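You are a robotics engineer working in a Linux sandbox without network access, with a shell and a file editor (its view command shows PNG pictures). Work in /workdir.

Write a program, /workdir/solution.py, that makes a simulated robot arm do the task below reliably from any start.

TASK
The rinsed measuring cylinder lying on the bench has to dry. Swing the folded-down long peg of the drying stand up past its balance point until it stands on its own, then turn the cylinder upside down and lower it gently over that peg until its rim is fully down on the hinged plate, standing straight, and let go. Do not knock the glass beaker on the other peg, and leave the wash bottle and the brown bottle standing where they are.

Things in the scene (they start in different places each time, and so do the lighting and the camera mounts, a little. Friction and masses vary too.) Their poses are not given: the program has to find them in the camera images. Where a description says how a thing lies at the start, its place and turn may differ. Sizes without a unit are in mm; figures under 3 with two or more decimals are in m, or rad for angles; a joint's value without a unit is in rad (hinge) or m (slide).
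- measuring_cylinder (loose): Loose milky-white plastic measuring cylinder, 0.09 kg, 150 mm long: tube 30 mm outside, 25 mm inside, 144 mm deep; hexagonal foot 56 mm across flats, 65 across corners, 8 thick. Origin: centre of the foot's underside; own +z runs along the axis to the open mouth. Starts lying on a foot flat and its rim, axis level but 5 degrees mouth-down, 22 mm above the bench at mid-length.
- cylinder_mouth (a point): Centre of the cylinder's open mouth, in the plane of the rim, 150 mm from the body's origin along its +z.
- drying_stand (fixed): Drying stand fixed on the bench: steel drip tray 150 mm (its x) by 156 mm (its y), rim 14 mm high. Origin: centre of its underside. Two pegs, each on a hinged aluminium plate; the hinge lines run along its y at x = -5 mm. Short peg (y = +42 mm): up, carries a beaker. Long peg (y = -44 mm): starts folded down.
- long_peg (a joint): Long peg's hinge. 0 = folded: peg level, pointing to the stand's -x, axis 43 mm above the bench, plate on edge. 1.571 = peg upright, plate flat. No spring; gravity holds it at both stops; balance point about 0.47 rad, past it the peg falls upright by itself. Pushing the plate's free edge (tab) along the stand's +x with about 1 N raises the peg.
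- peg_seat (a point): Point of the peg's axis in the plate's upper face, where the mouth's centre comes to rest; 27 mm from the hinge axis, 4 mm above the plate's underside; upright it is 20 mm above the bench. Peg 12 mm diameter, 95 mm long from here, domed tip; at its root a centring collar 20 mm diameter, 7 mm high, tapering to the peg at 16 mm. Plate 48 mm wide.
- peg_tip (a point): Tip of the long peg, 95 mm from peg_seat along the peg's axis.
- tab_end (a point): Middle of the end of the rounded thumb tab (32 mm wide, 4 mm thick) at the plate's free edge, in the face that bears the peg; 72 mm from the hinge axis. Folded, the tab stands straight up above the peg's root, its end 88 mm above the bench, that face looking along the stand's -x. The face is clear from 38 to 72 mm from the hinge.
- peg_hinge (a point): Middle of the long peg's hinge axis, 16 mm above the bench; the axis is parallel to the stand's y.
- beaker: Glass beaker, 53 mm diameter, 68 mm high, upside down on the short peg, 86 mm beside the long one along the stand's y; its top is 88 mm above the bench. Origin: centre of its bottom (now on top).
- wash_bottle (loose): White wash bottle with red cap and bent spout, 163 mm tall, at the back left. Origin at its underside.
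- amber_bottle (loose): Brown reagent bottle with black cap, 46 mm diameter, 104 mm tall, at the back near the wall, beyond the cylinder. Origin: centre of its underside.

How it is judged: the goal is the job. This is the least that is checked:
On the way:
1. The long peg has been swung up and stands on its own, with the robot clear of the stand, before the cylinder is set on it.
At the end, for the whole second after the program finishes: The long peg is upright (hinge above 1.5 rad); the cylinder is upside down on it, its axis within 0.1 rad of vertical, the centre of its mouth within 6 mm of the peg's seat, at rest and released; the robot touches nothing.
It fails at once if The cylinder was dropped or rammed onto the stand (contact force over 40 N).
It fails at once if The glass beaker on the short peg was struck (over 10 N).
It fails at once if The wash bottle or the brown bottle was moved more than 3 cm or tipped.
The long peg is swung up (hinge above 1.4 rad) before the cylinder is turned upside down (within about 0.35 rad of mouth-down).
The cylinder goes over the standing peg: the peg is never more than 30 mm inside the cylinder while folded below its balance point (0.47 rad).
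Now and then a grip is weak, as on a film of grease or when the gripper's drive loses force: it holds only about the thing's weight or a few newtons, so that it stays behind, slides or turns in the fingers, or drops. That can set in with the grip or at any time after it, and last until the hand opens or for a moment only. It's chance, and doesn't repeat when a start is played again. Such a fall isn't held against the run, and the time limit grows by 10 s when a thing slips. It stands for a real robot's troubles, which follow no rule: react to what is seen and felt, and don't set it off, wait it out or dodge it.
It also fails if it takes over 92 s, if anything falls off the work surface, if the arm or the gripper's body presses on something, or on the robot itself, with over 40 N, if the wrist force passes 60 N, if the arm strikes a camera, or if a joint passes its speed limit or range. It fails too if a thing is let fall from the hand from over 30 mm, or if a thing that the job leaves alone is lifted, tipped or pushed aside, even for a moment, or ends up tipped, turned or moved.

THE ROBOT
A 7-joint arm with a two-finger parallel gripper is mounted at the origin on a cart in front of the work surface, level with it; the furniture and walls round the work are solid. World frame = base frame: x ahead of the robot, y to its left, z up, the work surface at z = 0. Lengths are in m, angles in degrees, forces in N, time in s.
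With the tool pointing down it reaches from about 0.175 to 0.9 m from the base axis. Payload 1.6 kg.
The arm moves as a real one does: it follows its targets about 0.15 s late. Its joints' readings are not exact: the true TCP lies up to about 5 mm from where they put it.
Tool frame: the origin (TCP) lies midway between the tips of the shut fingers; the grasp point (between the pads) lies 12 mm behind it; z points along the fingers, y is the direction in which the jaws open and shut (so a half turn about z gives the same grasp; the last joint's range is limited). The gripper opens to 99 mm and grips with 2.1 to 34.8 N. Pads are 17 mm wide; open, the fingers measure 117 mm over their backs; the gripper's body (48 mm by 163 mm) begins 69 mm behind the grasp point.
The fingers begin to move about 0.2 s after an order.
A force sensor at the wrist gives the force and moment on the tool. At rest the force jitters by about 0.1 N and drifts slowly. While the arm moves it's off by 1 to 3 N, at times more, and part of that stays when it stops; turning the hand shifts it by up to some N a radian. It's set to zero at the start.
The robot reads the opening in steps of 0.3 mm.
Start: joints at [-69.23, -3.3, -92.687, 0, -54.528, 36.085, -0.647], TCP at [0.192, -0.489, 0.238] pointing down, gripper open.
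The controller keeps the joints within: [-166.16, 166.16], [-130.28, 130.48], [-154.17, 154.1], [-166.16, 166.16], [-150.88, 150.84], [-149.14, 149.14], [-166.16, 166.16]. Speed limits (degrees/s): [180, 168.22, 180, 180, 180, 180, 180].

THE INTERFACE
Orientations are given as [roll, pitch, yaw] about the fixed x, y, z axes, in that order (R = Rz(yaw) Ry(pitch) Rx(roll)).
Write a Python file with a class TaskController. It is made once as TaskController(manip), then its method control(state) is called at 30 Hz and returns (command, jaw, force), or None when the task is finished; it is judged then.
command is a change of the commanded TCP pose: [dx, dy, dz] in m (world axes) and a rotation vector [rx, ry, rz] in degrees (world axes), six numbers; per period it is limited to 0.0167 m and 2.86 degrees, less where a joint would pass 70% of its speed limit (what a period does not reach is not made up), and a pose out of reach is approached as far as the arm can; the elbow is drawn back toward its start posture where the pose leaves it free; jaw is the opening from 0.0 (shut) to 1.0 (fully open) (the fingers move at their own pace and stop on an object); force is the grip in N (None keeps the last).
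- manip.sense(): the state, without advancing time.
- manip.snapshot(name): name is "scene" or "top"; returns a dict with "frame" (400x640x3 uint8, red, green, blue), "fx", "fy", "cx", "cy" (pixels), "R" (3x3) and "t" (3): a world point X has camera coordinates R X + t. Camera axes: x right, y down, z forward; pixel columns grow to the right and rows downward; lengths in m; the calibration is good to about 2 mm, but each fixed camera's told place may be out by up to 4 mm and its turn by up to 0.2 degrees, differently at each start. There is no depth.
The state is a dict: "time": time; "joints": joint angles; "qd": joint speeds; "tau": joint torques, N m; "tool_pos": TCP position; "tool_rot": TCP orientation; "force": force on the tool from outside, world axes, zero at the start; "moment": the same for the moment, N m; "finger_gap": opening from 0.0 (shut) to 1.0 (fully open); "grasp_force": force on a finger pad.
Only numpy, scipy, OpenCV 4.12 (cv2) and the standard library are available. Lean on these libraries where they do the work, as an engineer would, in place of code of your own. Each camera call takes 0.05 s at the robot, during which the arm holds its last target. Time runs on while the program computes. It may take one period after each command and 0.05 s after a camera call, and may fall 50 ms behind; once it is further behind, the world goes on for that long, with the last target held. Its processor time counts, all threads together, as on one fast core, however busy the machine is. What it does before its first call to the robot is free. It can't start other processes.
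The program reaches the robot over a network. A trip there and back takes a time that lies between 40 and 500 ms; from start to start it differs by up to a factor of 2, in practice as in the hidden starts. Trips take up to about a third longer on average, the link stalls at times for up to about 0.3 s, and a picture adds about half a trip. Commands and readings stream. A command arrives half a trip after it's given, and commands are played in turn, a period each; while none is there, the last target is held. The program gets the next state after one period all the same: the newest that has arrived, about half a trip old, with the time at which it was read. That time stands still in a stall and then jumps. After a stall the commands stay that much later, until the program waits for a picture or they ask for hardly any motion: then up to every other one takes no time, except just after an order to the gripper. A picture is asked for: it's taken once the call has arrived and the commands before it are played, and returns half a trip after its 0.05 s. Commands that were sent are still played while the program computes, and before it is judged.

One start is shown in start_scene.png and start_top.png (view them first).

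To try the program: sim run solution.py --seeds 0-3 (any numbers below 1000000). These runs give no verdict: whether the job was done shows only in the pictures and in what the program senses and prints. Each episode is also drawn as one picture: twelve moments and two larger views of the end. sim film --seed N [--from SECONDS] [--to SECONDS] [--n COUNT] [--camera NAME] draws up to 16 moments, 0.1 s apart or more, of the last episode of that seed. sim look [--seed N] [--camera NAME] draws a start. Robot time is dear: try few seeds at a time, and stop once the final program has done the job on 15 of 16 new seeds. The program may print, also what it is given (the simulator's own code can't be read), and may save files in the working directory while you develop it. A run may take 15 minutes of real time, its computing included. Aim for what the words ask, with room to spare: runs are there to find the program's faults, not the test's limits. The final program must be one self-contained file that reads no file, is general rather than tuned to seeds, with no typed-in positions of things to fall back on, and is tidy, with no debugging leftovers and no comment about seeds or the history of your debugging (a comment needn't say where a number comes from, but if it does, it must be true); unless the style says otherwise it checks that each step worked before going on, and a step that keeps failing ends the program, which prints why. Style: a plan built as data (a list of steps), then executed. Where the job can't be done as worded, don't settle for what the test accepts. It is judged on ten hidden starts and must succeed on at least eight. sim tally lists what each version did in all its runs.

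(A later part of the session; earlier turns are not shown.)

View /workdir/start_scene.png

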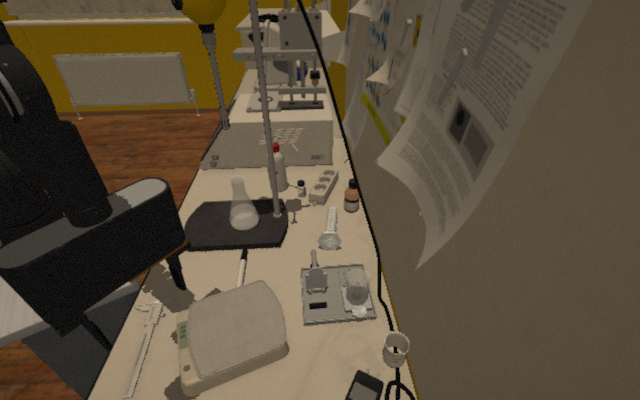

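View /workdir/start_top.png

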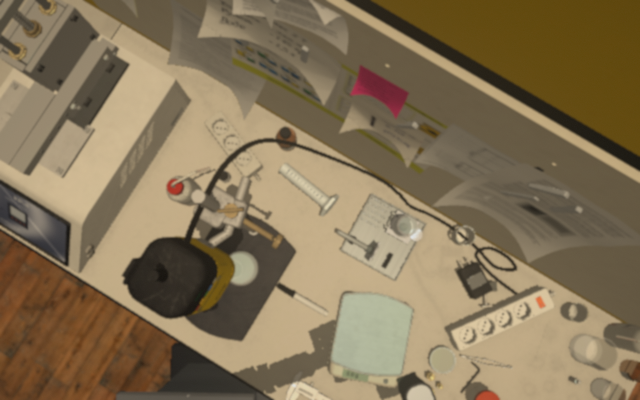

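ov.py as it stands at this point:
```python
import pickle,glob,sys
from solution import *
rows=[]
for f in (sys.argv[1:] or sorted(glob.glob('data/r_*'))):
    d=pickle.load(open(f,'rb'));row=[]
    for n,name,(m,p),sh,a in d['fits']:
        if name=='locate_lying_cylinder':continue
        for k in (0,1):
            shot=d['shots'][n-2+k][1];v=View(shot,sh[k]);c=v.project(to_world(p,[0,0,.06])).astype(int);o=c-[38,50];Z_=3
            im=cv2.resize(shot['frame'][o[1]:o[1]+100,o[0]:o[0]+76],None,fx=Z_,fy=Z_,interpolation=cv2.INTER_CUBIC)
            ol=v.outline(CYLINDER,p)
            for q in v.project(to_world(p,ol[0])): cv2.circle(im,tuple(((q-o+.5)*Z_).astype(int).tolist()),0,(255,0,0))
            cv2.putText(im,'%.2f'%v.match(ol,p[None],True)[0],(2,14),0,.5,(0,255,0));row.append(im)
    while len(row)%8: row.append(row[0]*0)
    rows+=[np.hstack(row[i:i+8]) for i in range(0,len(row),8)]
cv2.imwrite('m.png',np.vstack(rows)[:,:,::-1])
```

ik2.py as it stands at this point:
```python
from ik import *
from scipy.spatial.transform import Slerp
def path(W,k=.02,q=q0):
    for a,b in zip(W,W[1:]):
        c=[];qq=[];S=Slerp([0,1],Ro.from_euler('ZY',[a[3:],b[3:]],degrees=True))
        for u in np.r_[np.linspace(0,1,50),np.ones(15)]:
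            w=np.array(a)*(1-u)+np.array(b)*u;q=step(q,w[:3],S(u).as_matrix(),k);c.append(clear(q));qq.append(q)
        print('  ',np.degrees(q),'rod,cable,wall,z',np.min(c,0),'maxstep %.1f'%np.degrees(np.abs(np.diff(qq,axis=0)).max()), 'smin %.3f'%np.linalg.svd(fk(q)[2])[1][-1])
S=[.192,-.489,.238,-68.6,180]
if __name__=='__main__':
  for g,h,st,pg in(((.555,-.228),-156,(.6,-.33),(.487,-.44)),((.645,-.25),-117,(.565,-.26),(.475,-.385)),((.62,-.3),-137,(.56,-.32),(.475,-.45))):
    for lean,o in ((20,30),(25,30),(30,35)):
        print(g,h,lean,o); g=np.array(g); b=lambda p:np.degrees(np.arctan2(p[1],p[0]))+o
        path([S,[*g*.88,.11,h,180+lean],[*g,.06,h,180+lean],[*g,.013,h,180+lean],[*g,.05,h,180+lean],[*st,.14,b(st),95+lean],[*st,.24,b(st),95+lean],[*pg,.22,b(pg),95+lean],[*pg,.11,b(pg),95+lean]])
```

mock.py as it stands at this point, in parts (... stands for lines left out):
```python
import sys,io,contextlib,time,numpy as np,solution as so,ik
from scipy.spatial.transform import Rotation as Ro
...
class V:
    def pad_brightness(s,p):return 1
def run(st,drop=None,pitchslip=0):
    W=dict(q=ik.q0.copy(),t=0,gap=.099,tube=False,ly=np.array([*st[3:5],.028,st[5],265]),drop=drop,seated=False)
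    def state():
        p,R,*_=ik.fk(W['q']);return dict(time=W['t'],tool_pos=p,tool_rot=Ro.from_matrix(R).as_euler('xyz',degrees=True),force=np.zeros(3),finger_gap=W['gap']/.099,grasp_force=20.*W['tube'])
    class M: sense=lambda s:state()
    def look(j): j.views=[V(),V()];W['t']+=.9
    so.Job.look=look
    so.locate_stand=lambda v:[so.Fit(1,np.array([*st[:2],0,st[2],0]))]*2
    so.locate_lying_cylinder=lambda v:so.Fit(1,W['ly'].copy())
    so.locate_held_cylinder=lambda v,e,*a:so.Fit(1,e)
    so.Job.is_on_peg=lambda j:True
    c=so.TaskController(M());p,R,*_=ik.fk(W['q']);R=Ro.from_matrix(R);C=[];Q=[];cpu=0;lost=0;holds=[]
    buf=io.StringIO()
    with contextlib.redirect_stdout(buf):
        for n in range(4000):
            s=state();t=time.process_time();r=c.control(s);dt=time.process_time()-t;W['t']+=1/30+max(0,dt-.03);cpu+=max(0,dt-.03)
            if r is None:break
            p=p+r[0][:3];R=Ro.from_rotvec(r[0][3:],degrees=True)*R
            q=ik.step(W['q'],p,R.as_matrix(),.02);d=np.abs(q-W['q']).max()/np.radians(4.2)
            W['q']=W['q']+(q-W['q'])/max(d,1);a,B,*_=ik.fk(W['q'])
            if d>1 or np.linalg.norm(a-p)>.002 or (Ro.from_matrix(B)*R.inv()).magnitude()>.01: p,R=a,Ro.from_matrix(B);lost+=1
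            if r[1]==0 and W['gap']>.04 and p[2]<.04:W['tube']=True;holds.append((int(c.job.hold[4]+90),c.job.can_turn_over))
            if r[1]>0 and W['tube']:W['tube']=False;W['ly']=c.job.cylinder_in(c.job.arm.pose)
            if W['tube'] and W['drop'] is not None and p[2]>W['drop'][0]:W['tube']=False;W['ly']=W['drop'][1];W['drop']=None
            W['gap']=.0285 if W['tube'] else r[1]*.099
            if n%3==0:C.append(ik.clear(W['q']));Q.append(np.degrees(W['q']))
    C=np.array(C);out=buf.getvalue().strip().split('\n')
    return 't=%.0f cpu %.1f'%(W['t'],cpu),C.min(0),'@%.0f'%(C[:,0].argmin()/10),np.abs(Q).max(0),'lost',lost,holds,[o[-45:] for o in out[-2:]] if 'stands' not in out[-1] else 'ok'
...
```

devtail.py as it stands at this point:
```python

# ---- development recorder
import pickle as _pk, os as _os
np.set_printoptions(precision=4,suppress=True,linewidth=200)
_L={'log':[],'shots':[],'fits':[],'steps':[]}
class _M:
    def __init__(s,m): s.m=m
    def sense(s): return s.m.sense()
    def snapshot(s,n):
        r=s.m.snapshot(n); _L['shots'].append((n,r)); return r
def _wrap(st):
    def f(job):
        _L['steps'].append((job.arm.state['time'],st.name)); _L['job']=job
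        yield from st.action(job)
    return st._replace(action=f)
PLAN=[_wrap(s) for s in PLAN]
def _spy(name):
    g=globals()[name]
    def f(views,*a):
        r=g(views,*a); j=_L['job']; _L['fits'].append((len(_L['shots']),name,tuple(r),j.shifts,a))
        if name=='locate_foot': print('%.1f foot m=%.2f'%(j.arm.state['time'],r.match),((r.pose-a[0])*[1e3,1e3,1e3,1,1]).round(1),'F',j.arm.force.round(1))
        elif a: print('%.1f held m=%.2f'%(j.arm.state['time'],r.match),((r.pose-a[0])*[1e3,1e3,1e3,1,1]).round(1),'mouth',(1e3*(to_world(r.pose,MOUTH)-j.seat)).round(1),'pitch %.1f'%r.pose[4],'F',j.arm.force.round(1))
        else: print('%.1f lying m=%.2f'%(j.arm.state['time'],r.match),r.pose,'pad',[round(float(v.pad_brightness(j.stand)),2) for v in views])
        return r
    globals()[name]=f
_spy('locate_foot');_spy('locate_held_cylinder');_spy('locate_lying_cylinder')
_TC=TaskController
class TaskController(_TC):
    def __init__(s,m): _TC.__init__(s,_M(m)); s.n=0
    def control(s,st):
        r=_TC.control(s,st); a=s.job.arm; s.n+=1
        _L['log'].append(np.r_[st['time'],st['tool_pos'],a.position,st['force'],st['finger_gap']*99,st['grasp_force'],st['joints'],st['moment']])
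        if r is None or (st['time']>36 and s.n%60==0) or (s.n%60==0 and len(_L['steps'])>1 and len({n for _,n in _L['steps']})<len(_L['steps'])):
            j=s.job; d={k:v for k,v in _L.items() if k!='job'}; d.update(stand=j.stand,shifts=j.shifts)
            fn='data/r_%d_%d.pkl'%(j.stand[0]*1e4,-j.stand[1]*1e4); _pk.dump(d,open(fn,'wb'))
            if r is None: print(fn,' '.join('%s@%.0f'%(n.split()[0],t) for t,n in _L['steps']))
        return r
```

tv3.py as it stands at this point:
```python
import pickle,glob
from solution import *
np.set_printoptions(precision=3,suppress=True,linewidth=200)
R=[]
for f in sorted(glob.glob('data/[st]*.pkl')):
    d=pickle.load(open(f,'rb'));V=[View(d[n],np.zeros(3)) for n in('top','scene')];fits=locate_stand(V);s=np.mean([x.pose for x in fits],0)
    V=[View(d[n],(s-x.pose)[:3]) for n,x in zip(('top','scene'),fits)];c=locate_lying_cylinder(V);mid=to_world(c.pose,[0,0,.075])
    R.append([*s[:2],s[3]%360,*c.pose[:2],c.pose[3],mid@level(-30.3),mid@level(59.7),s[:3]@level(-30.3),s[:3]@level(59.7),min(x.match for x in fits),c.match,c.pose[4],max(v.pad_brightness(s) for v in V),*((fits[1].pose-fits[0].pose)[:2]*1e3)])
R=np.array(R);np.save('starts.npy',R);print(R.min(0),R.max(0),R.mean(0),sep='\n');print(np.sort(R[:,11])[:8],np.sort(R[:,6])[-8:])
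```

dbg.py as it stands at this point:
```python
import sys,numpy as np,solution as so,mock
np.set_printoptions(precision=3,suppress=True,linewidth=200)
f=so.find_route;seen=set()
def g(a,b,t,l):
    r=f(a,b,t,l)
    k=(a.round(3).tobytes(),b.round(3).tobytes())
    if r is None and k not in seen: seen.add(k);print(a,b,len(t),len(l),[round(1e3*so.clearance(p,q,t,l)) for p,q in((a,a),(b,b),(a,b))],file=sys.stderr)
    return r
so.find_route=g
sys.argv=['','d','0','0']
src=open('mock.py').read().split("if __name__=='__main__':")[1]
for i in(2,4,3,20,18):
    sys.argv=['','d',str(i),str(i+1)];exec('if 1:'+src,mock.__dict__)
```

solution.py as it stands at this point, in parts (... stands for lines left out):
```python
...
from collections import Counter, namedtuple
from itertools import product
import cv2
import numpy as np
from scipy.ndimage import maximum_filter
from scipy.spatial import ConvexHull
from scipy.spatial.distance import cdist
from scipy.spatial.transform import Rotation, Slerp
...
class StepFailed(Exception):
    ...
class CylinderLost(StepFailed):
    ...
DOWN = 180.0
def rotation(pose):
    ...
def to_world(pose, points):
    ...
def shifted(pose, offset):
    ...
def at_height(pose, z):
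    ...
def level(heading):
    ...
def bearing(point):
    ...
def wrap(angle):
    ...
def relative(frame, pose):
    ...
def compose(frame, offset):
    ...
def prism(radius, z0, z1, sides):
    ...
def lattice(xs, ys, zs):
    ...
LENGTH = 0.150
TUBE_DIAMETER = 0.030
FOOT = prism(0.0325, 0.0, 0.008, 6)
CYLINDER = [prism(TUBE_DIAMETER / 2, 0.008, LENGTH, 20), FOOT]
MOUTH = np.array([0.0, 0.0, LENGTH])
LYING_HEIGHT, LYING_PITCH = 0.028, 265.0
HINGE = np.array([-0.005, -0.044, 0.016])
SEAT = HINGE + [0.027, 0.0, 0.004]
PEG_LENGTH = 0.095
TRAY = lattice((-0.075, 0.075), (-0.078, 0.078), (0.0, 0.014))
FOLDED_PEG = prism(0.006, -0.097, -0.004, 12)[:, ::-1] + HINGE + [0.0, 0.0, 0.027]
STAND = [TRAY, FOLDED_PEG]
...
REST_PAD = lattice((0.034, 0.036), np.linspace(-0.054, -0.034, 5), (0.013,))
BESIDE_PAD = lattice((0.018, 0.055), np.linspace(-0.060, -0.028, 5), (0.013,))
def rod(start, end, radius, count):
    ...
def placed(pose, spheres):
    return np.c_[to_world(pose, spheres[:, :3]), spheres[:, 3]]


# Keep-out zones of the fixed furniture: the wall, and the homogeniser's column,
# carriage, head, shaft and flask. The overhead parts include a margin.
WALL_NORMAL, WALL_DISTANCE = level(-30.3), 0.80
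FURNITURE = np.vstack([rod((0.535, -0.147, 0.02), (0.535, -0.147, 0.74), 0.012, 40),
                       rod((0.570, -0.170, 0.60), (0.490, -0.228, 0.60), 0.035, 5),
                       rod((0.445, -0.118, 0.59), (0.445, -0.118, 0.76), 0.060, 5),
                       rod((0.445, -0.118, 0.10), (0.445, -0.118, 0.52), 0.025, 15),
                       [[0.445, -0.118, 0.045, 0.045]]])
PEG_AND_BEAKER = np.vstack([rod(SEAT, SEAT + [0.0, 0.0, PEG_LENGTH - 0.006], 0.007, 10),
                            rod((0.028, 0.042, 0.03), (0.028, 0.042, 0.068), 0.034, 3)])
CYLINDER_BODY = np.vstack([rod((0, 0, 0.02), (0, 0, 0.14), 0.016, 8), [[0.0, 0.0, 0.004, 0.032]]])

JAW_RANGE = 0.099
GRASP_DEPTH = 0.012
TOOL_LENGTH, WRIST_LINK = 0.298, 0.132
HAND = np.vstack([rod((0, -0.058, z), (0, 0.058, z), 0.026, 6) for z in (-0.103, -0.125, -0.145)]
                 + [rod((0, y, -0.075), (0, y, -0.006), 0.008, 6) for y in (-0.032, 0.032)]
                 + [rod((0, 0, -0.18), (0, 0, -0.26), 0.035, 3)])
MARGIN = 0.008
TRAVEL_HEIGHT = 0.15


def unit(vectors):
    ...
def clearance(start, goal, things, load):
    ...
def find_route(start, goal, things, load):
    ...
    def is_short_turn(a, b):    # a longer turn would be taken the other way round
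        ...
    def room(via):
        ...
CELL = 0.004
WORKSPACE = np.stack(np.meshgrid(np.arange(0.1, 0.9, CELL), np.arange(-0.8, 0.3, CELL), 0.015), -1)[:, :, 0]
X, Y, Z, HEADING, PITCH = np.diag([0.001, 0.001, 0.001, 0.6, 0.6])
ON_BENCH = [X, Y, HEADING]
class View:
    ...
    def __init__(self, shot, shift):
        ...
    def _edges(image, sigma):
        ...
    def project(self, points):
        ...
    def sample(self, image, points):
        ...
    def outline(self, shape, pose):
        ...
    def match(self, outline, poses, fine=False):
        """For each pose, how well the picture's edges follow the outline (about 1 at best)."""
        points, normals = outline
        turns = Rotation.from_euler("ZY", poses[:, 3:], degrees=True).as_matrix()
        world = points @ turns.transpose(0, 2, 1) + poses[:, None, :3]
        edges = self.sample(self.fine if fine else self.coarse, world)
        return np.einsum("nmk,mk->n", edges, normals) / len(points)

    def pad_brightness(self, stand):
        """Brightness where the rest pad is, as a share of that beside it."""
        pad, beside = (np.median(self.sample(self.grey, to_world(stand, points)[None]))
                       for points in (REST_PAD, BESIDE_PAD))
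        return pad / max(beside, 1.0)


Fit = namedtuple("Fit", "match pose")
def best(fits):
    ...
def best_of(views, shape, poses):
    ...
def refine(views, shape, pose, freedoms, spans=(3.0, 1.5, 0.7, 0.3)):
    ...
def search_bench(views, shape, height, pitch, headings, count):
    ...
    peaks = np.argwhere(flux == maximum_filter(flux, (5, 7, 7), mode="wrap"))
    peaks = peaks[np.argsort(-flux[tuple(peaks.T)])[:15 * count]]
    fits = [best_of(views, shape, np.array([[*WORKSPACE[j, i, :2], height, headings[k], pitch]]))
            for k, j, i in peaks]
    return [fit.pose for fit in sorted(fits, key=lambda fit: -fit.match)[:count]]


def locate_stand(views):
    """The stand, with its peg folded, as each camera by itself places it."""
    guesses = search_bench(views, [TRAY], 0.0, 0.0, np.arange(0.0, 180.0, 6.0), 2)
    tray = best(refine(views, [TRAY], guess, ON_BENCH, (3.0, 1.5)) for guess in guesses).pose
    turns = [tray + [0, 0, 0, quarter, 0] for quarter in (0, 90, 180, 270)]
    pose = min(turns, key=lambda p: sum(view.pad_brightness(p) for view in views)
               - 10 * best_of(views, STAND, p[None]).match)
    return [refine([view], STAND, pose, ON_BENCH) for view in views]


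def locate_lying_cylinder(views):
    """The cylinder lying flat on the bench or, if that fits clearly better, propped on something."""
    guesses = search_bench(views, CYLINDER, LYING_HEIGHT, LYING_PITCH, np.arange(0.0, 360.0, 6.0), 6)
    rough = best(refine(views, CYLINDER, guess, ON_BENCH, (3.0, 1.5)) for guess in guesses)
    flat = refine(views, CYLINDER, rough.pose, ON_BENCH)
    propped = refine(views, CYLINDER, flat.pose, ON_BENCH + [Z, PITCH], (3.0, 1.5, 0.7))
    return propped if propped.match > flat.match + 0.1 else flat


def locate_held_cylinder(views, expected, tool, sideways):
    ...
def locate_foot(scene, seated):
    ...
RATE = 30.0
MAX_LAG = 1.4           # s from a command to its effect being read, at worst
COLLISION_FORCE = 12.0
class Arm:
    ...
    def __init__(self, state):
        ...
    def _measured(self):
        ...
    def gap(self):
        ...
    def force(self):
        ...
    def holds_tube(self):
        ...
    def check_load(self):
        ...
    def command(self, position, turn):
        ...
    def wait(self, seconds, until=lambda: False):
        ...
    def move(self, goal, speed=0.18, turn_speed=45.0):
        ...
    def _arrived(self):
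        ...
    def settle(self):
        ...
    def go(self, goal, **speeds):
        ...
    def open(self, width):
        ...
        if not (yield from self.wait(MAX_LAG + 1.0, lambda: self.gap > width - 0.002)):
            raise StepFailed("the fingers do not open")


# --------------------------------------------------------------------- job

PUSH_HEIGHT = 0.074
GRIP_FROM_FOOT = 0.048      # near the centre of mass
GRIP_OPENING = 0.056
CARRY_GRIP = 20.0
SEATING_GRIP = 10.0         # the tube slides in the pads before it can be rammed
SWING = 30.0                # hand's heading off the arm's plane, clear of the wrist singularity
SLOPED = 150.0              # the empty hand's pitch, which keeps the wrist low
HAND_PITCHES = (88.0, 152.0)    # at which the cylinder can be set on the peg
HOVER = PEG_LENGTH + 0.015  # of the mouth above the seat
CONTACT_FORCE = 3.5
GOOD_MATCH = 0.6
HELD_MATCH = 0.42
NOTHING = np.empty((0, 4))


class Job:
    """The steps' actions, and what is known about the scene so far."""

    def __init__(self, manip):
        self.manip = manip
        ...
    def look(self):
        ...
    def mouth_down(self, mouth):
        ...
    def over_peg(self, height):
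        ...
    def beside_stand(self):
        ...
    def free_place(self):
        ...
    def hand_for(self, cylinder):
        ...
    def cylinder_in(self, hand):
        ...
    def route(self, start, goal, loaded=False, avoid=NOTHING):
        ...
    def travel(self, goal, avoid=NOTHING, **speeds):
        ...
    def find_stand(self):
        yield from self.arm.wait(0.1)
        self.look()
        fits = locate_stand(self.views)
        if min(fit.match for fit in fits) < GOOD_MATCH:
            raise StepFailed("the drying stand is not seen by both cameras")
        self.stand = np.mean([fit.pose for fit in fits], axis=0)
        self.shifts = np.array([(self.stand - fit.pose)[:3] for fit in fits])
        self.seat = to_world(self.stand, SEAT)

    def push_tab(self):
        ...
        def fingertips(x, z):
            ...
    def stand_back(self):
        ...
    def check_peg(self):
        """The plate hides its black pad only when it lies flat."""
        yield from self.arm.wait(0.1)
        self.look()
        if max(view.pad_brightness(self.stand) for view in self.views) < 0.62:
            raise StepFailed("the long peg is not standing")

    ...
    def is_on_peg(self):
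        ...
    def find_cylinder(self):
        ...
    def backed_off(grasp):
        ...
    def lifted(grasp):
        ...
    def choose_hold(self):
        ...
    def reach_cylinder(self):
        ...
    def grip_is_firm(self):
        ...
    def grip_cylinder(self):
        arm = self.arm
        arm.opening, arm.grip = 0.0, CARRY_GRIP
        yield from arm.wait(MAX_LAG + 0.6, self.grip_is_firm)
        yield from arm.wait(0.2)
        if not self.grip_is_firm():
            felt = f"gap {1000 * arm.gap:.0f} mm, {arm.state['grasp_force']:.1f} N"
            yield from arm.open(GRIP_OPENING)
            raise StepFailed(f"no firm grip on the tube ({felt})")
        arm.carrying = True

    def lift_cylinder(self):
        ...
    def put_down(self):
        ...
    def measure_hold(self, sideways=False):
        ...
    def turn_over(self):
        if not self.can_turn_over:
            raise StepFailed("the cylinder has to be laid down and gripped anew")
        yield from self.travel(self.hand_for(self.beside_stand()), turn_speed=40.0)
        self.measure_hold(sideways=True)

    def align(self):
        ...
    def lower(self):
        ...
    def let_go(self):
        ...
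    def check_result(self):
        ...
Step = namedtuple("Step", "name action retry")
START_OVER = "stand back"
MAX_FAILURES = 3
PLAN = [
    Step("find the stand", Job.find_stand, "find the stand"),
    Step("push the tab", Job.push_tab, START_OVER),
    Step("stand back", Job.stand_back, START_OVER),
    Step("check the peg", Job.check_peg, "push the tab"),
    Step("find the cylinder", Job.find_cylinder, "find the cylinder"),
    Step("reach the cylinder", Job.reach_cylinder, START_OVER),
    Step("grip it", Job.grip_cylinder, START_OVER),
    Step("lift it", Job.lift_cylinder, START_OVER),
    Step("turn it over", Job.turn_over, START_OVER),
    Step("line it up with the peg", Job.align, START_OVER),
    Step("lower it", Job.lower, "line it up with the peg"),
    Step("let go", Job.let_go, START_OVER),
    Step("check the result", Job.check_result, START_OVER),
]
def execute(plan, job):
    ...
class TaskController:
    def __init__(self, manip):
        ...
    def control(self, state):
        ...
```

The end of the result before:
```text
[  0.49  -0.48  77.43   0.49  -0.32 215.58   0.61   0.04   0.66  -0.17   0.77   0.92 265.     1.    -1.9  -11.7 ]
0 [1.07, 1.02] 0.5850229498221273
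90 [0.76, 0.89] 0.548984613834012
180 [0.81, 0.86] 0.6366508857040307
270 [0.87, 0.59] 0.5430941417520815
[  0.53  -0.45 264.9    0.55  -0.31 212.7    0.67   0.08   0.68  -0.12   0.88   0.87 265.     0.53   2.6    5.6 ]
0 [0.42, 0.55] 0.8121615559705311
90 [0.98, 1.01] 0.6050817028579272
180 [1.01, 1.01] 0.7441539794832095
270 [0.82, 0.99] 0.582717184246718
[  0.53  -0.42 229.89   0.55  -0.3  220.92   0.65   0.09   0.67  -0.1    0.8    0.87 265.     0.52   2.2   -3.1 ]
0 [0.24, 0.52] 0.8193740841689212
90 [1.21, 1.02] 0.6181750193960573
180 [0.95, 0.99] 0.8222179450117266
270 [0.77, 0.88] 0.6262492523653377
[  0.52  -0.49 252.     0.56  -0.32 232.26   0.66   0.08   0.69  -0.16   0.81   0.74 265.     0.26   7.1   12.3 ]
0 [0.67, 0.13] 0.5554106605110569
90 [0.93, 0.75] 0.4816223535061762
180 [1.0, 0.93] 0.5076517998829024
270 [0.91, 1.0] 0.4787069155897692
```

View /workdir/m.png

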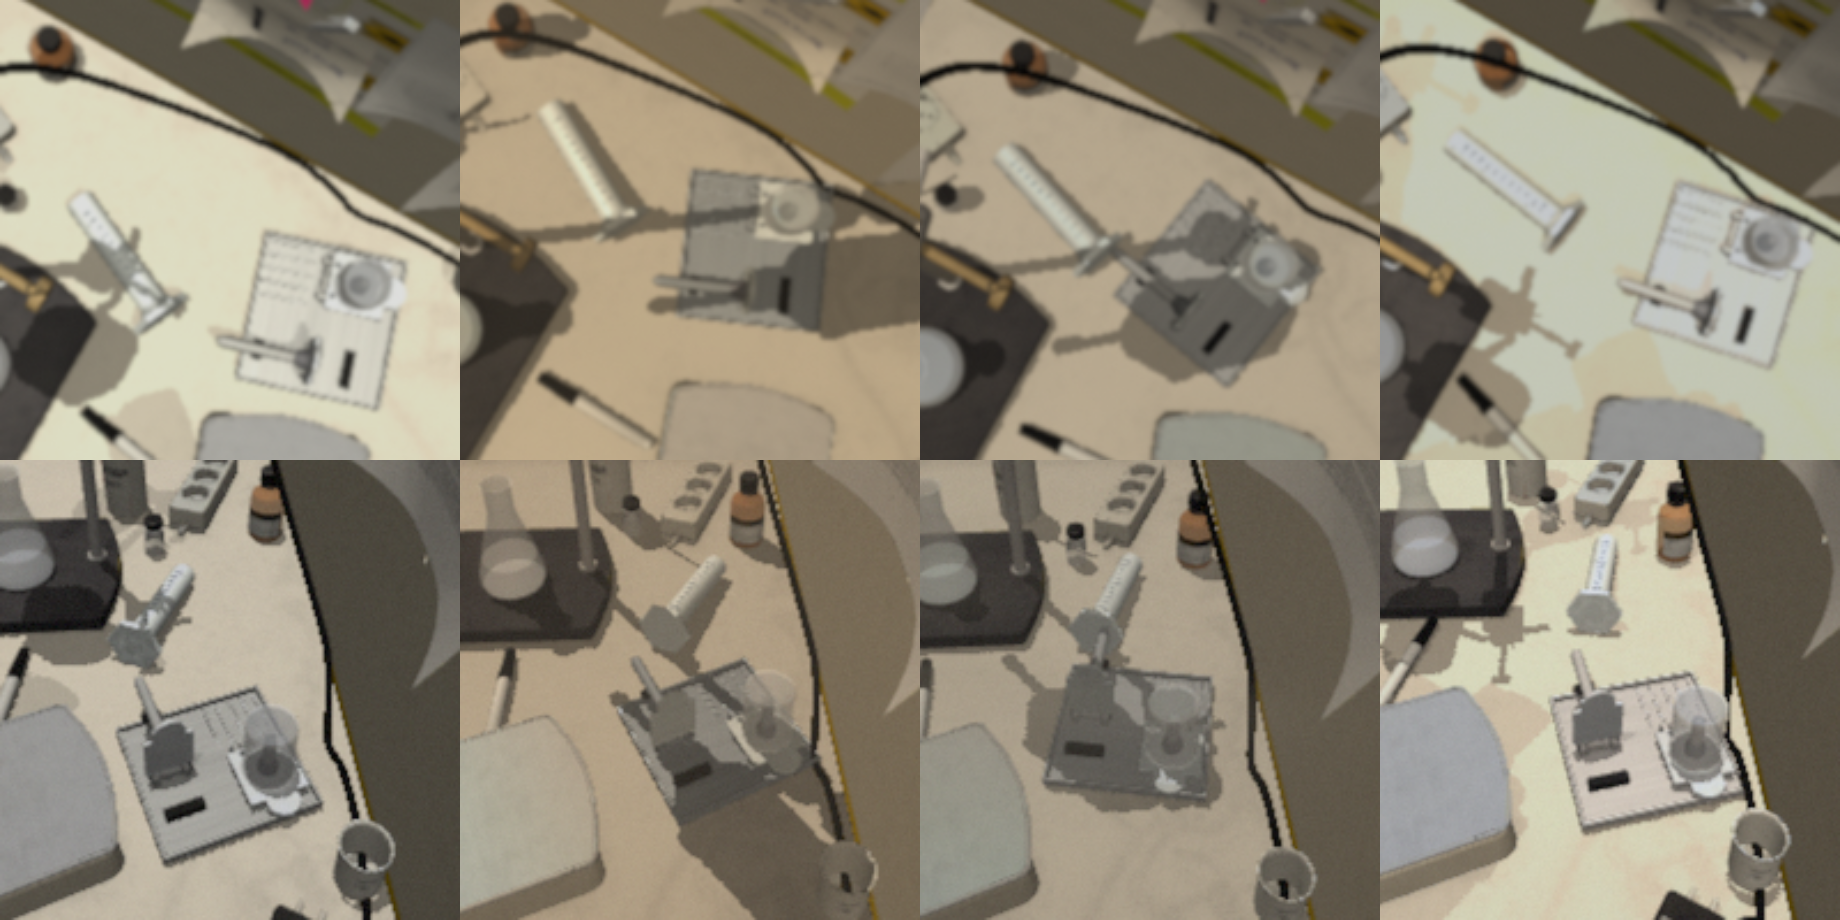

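```bash
cd /workdir; python3 - <<'E'
s=open('solution.py').read()
def rep(a,b):
    global s
    assert s.count(a)==1,a
    s=s.replace(a,b)
def cut(a,b,new):
    global s
    i=s.index(a);j=s.index(b,i);s=s[:i]+new+s[j:]
cut("def locate_stand","def locate_lying",'''def pad_brightness(views, stands):
    """Brightness where the rest pad is, as a share of that beside it."""
    shares = []
    for view, stand in zip(views, stands):
        pad, beside = (np.median(view.sample(view.grey, to_world(stand, points)[None]))
                       for points in (REST_PAD, BESIDE_PAD))
        shares.append(pad / max(beside, 1.0))
    return np.mean(shares)


def locate_stand(views):
    """The stand, with its peg folded, as each camera by itself places it. The
    tray is nearly square: the peg and the black pad tell which way it faces."""
    guesses = search_bench(views, [TRAY], 0.0, 0.0, np.arange(0.0, 180.0, 6.0), 3)
    tray = best(refine(views, [TRAY], guess, ON_BENCH, (3.0, 1.5)) for guess in guesses).pose
    turns = [[refine([view], STAND, tray + [0, 0, 0, quarter, 0], ON_BENCH, (5.0, 3.0, 1.5, 0.7, 0.3))
              for view in views] for quarter in (0, 90, 180, 270)]
    return max(turns, key=lambda fits: sum(fit.match for fit in fits)
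               - pad_brightness(views, [fit.pose for fit in fits]))


''')
cut("\n    def pad_brightness(self","\n\nFit =","")
rep('''        if min(fit.match for fit in fits) < GOOD_MATCH:
''','''        pad = pad_brightness(self.views, [fit.pose for fit in fits])
        if min(fit.match for fit in fits) < GOOD_MATCH or pad > PAD_HIDDEN:
''')
rep("if max(view.pad_brightness(self.stand) for view in self.views) < 0.62:","if pad_brightness(self.views, [self.stand] * 2) < PAD_HIDDEN:")
rep("HELD_MATCH = 0.42\n","HELD_MATCH = 0.42\nPAD_HIDDEN = 0.68           # least brightness of the plate over the black pad\n")
rep("GRIP_FROM_FOOT = 0.048","GRIP_FROM_FOOT = 0.052")
rep("GRIP_OPENING = 0.056","GRIP_OPENING = 0.064")
rep("for y in (-0.032, 0.032)]","for y in (-0.036, 0.036)]")
rep("{arm.state['grasp_force']:.1f} N\"","{arm.state['grasp_force']:.1f} N\"")
open('solution.py','w').write(s)
s=open('mock.py').read()
rep("    so.Job.look=look","    so.Job.look=look;so.pad_brightness=lambda v,s:float(W['t']>4)")
rep("class V:","ST=[list(r[:6]) for r in np.load('starts.npy')]\nclass V:")
rep("ST[i%12]","ST[i%48]");rep("i>=12","i>=48")
open('mock.py','w').write(s)
E
sed -i 's/\[round(float(v.pad_brightness(j.stand)),2) for v in views\]/round(float(pad_brightness(views,[j.stand]*2)),2)/' devtail.py
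sed -i 's/max(v.pad_brightness(s) for v in V)/pad_brightness(V,[s,s])/' tv3.py; export OMP_NUM_THREADS=1; python3 tv3.py
for k in 0 1 2 3; do python3 mock.py n $((k*36)) $((k*36+36)) > o$k.txt 2>&1 & done; wait; cat o[0-3].txt | grep -v "lost 0 \[(35, True)\] ok"; cat o[0-3].txt | sed 's/\[/ /g;s/\]/ /g' | awk '{print $5,$6,$7,$1}' | sort -n | head -5;  cat o[0-3].txt | sed 's/\[/ /g;s/\]/ /g' | awk '{print $7,$1}' | sort -n | head -8
```

```text
[  0.489  -0.494 227.7     0.439  -0.373 193.5     0.595  -0.024   0.646  -0.17    0.796   0.744 265.      0.184  -6.    -11.9  ]
[  0.572  -0.385 264.9     0.615  -0.275 249.06    0.693   0.132   0.727  -0.068   0.95    0.945 265.      0.448   7.3    12.2  ]
[  0.528  -0.45  245.047   0.55   -0.313 226.718   0.649   0.078   0.683  -0.122   0.888   0.899 265.      0.258   0.55    1.971]
[0.744 0.779 0.855 0.863 0.868 0.87  0.871 0.872] [0.667 0.674 0.683 0.684 0.688 0.69  0.692 0.693]
18 t=36 cpu 0.0 [ 74. 112. 105.  76.] @14 [ 83.  15. 137.  92.  55.  36. 127.] lost 15 [(25, True)] ok
53 t=37 cpu 0.1 [ 14. -22.  11.  76.] @15 [ 86.  35. 145.  89.  55.  39. 127.] lost 12 [(25, True)] ok
66 t=36 cpu 0.0 [71. 96. 85. 76.] @2 [ 81.  16. 136.  92.  55.  36. 127.] lost 13 [(25, True)] ok
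115 t=14 cpu 0.0 [108. 152. 154. 131.] @2 [ 69.  11. 116.  19.  55.  36.  37.] lost 0 [] ['is no room to grip the cylinder where it lies', "iving up: 'reach the cylinder' keeps failing."]
14. -22. 11. 53
29. 43. 80. 64
30. -11. 27. 5
32. -17. 16. 101
34. 33. 76. 106
11. 53
13. 113
13. 19
16. 101
20. 67
21. 63
22. 15
23. 17
```

```bash
cd /workdir; sed -i 's/self.hand_for(self.beside_stand()), turn_speed=40.0/self.hand_for(self.beside_stand()), turn_speed=35.0/' solution.py
sed -i 's/for i in(2,4,3,20,18):/for i in(115,):/; s/sys.argv=\[..,.d.,str/sys.argv=["","n",str/' dbg.py; python3 dbg.py 2>&1 | head -8 | cut -c1-150
cat > inj.sh <<'E'
# usage: inj.sh step delay duration seeds
cat solution.py devtail.py > inj.py
cat >> inj.py <<F
_TC2=TaskController
class TaskController(_TC2):
    t0=None;over=False
    def control(s,st):
        r=_TC2.control(s,st)
        if r is None: return r
        if s.t0 is None and _L['steps'][-1][1].startswith('$1'): s.t0=s.n
        if s.t0 is not None and not s.over and s.n>s.t0+$2*30:
            if r[1]>0 or s.n>s.t0+($2+$3)*30: s.over=True
            else: return r[0],.0296/.099,2.1
        return r
F
sim run inj.py --seeds $4
E
rm data/r_*; sh inj.sh turn 3.3 60 3; sh inj.sh line 1.0 0.6 4; sh inj.sh turn 1.6 0.5 6
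```

```text
[   0.62    -0.355    0.082 -121.255  210.   ] [   0.641   -0.321    0.013 -121.255  210.   ] 13 0 [2, 1, 1]
[   0.626   -0.346    0.087 -121.255  200.   ] [   0.64    -0.323    0.012 -121.255  200.   ] 13 0 [2, 1, 1]
[   0.632   -0.336    0.09  -121.255  190.   ] [   0.639   -0.325    0.012 -121.255  190.   ] 13 0 [1, 1, 1]
[   0.642   -0.32     0.066 -121.255  180.   ] [   0.642   -0.32     0.011 -121.255  180.   ] 13 0 [-10, 0, -10]
[   0.668   -0.277    0.061 -121.255  180.   ] [   0.668   -0.277    0.006 -121.255  180.   ] 13 0 [-33, -22, -33]
[   0.646   -0.313    0.065 -121.255  170.   ] [   0.641   -0.321    0.011 -121.255  170.   ] 13 0 [-42, -31, -42]
[   0.672   -0.271    0.061 -121.255  170.   ] [   0.667   -0.279    0.007 -121.255  170.   ] 13 0 [-66, -61, -66]
[   0.65    -0.307    0.063 -121.255  160.   ] [   0.64    -0.323    0.011 -121.255  160.   ] 13 0 [-79, -69, -79]
seed 3: ran (22.12 s, 0.6 s of it while the program computed)
  peaks (forces smoothed over 0.04 s; joint_speed as a share of its limit): {'wrist_N': 1.55, 'joint_speed': 0.47}
  printed:
    8.6 lying m=0.92 [  0.559   -0.3022   0.028  229.98   265.    ] pad 0.95
    20.0 held m=0.56 [ -0.5   1.2 -33.9   0.   37.6] mouth [  8.9 121.4  37.2] pitch 217.6 F [-1.3  0.4 -1. ]
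    20.0 s: 'line it up with the peg' failed: the cylinder has turned too far in the fingers
    20.0 s: 'stand back' failed: there is no clear way for the arm
    20.0 s: 'stand back' failed: there is no clear way for the arm
    20.0 s: 'stand back' failed: there is no clear way for the arm
    Giving up: 'stand back' keeps failing.
    data/r_5247_4561.pkl find@0 push@0 stand@7 check@8 find@8 reach@9 grip@14 lift@14 turn@16 line@20 stand@20 stand@20 stand@20
seed 3 drawn, picture: /workdir/pics/film_79_3.png
1 run
seed 4: ran (39.82 s, 0.9 s of it while the program computed)
  peaks (forces smoothed over 0.04 s; joint_speed as a share of its limit): {'wrist_N': 1.74, 'joint_speed': 0.45}
  printed:
    8.7 lying m=0.81 [  0.552   -0.3085   0.028  226.02   265.    ] pad 1.0
    20.2 held m=0.81 [ 1.3  4.6 -1.9  0.   6.3] mouth [100.7 108.9  39. ] pitch 186.3 F [ 1.9 -1.1 -0.7]
    23.8 held m=0.74 [ 13.   -2.4 -44.4   0.   28.9] mouth [-58.3  10.9  84.3] pitch 208.9 F [ 0.9 -1.4 -0.9]
    25.8 held m=0.73 [-2.8  0.5  4.5  0.   0.2] mouth [ -3.3   0.6 114.5] pitch 180.2 F [ 0.2 -0.8 -1.9]
    26.8 held m=0.74 [-0.9  0.2 -0.3  0.  -0.4] mouth [  0.1  -0.  109.7] pitch 179.6 F [ 0.7 -0.6 -2.2]
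    35.3 foot m=0.79 [ 0.3 -0.2 -1.2  0.7  0. ] F [ 0.4 -0.8 -0.2]
    37.9 foot m=0.87 [ 0.3 -0.2 -1.8  0.5  0. ] F [ 0.2 -1.  -1.3]
    The cylinder stands on the peg.
    data/r_5569_4397.pkl find@0 push@0 stand@7 check@8 find@8 reach@9 grip@14 lift@15 turn@16 line@20 lower@27 let@35 check@38
seed 4 drawn, picture: /workdir/pics/film_80_4.png
1 run
seed 6: ran (28.77 s, 1.34 s of it while the program computed)
  peaks (forces smoothed over 0.04 s; joint_speed as a share of its limit): {'wrist_N': 1.43, 'joint_speed': 0.46}
  printed:
    8.6 lying m=0.87 [  0.5777  -0.343    0.028  223.14   265.    ] pad 1.03
    20.3 s: 'turn it over' failed: the cylinder slipped out of the fingers
    23.2 lying m=0.87 [  0.6813  -0.2887   0.028    8.64   265.    ] pad 1.03
    23.2 s: 'reach the cylinder' failed: there is no room to grip the cylinder where it lies
    25.0 lying m=0.87 [  0.681  -0.289   0.028   8.46  265.   ] pad 1.03
    25.0 s: 'reach the cylinder' failed: there is no room to grip the cylinder where it lies
    26.7 lying m=0.86 [  0.681  -0.289   0.028   8.46  265.   ] pad 1.03
    26.7 s: 'reach the cylinder' failed: there is no room to grip the cylinder where it lies
    Giving up: 'reach the cylinder' keeps failing.
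    data/r_5234_4508.pkl find@0 push@0 stand@7 check@8 find@8 reach@9 grip@14 lift@15 turn@16 stand@20 check@23 find@23 reach@23 stand@23 check@24 find@24 reach@25 stand@25 check@26 find@26 reach@27
seed 6 drawn, picture: /workdir/pics/film_81_6.png
1 run
```

```bash
cd /workdir; sim film --seed 6 --from 17 --to 20 --n 12;  python3 ov.py data/r_5247_4561.pkl data/r_5569_4397.pkl
```

View /workdir/m.png

View /workdir/pics/film_81_6.png

```text
picture: /workdir/pics/part_3_6.png
```

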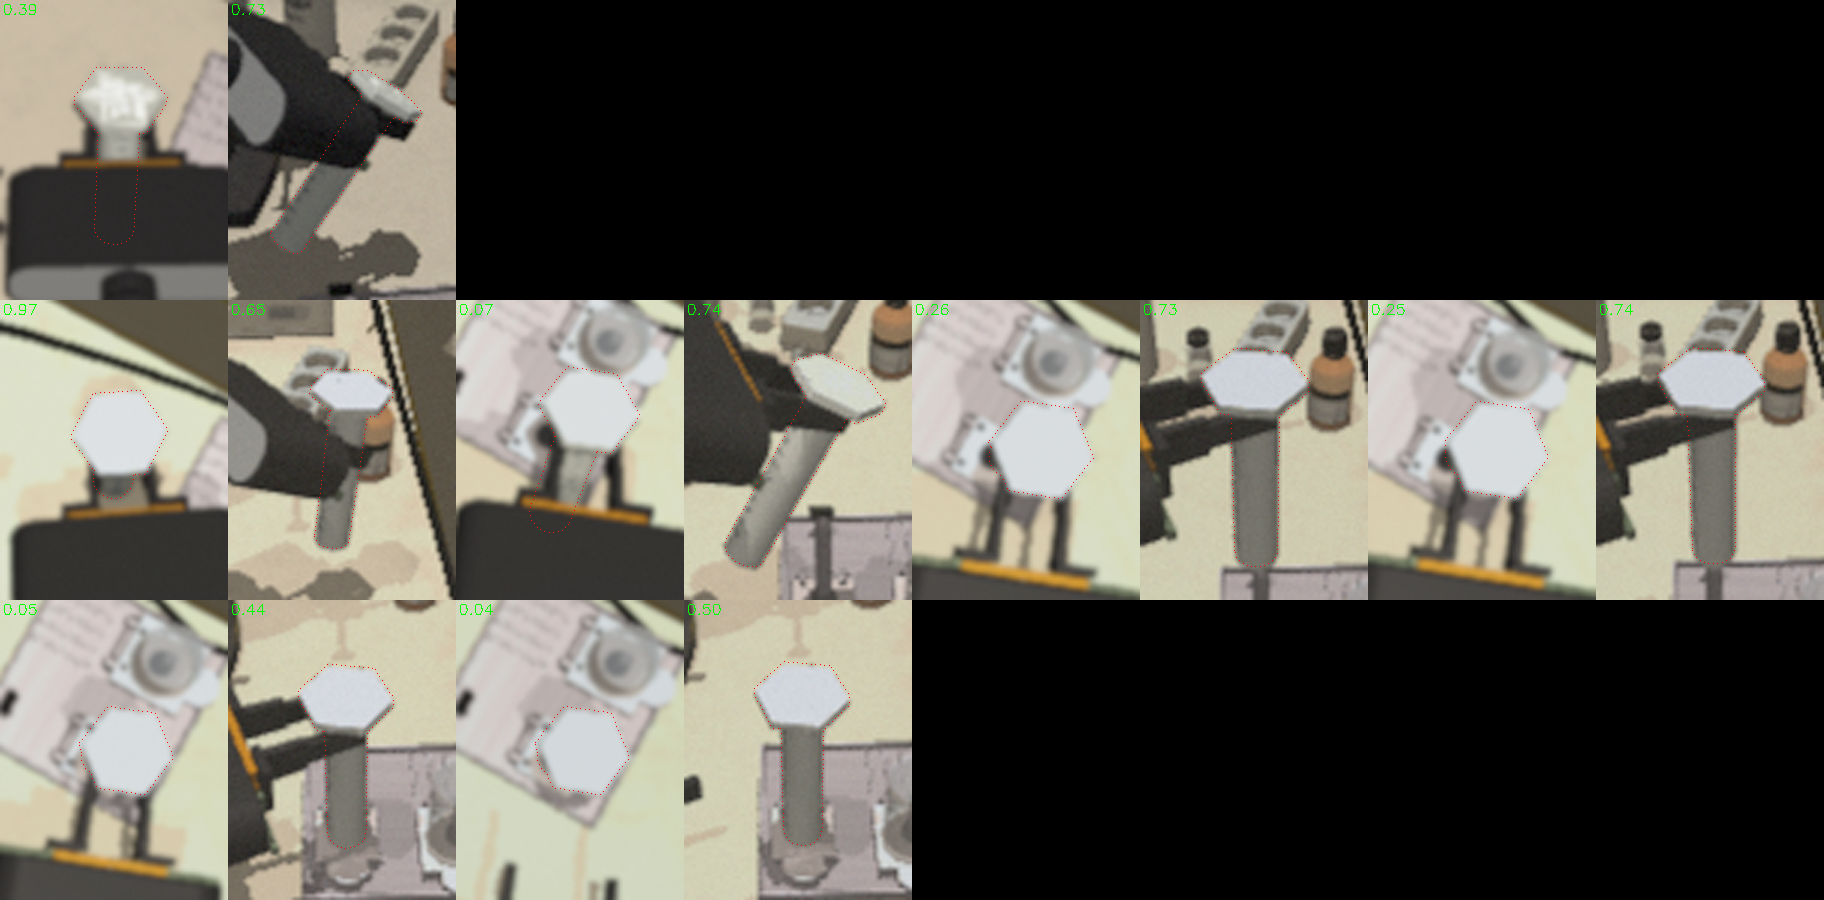

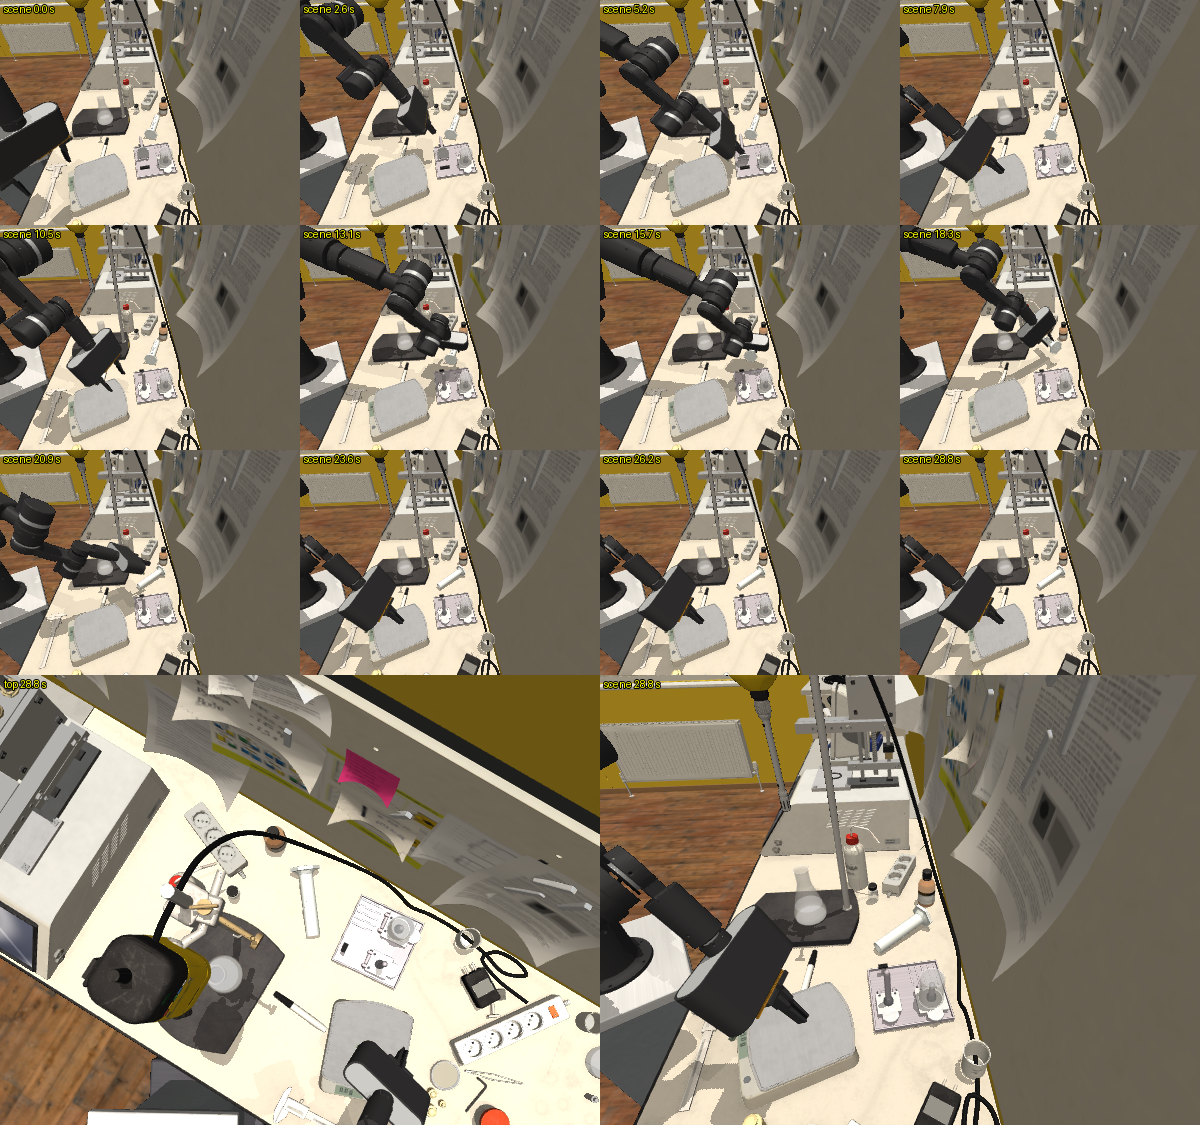

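```bash
cd /workdir; cat > cal.py <<'E'
from ik2 import *
import solution as so
np.set_printoptions(precision=0,suppress=True)
def approx(p,R):
    w=p-.298*R[:,2];e=.1*so.unit(w*[1,1,0])+[0,0,.63];return w+.132*so.unit(so.unit(e-w)-R[:,2]),e
for g in([.55,-.28,.06,-156,210],[.6,-.3,.06,0,180],[.55,-.3,.06,30,170],[.58,-.3,.12,-77,167],[.5,-.33,.15,-20,150],[.58,-.3,.16,0,125],[.48,-.43,.15,-12,86]):
    q=q0;G=np.array(g);Sl=Slerp([0,1],Ro.from_euler('ZY',[S[3:],g[3:]],degrees=True))
    for u in np.r_[np.linspace(0,1,60),np.ones(40)]:q=step(q,np.array(S[:3])*(1-u)+u*G[:3],Sl(u).as_matrix(),.02)
    p,R,J,P,A=fk(q);k,e=approx(p,R);print(g,np.degrees(q),P[4]*1e3,(k-P[4])*1e3,P[2]*1e3,(e-P[2])*1e3,clear(q),round(1e3*so.clearance(G,G,so.NOTHING,so.NOTHING)),'j6',P[5]*1e3,A[5]*100)
a=np.array([.549,-.26,.078,-156,210]);b=np.array([.577,-.295,.125,-77,167.5])
for u in(.6,.7,.8,.9,1):print(u,round(1e3*so.clearance(a,a+u*(b-a),so.NOTHING,so.NOTHING)))
E
python3 cal.py; sim film --seed 4 --from 33 --to 36 --n 2
```

View /workdir/pics/film_80_4.png

View /workdir/pics/part_3_6.png

```text
[0.55, -0.28, 0.06, -156, 210] [ -46.    9. -107.   34.  -42.   15.   94.] [ 339. -336.  428.] [-4. 17. -6.] [ 50. -32. 635.] [ 27. -32.  -5.] [ 78. 114. 138. 117.] 77 j6 [ 414. -341.  318.] [76. 41. 50.]
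[0.6, -0.3, 0.06, 0, 180] [-27.  25. -82.   0. -41.  32. -27.] [ 537. -268.  470.] [-0. -0. -1.] [142. -57. 606.] [-53.  13.  24.] [  3.  47.  76. 129.] -2 j6 [ 600. -300.  358.] [46. 89.  0.]
[0.55, -0.3, 0.06, 30, 170] [-35.  16. -94.  10. -42.  24. -68.] [ 444. -302.  469.] [-6.  5. -5.] [ 87. -44. 626.] [ -3. -10.   4.] [ 63.  80. 106. 128.] 54 j6 [ 505. -326.  354.] [61. 78. 16.]
[0.58, -0.3, 0.12, -77, 167] [-21.  13. -91. -11. -42.  27.  59.] [ 502. -191.  518.] [-5. -0. -4.] [ 82. -18. 630.] [ 11. -21.   0.] [-44.  30.  95. 187.] -44 j6 [ 565. -235.  411.] [ 31.  93. -19.]
[0.5, -0.33, 0.15, -20, 150] [ -41.  -12. -116.   14.  -40.    8.  -28.] [ 288. -244.  514.] [ -6.  12. -10.] [-48.  60. 632.] [ 127. -121.   -2.] [ 72. 181. 213. 207.] 82 j6 [ 360. -279.  408.] [68. 69. 23.]
[0.58, -0.3, 0.16, 0, 125] [ -52.   -8. -126.   68.  -34.   10.  -96.] [ 230. -277.  408.] [10. 11.  7.] [-19.  47. 636.] [  94. -113.   -6.] [ 66. 149. 159. 189.] 65 j6 [ 336. -300.  331.] [ 57. -11.  81.]
[0.48, -0.43, 0.15, -12, 86] [ -77.   20. -134.  114.  -45.   38. -156.] [  89. -313.  196.] [-0.  1. -3.] [  41. -117.  618.] [ 5. 28. 12.] [193. 244. 214.  59.] 155 j6 [ 189. -368.  129.] [-22. -89.  41.]
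0.6 -6
0.7 -17
0.8 -31
0.9 -42
1 -45
picture: /workdir/pics/part_4_4.png
```

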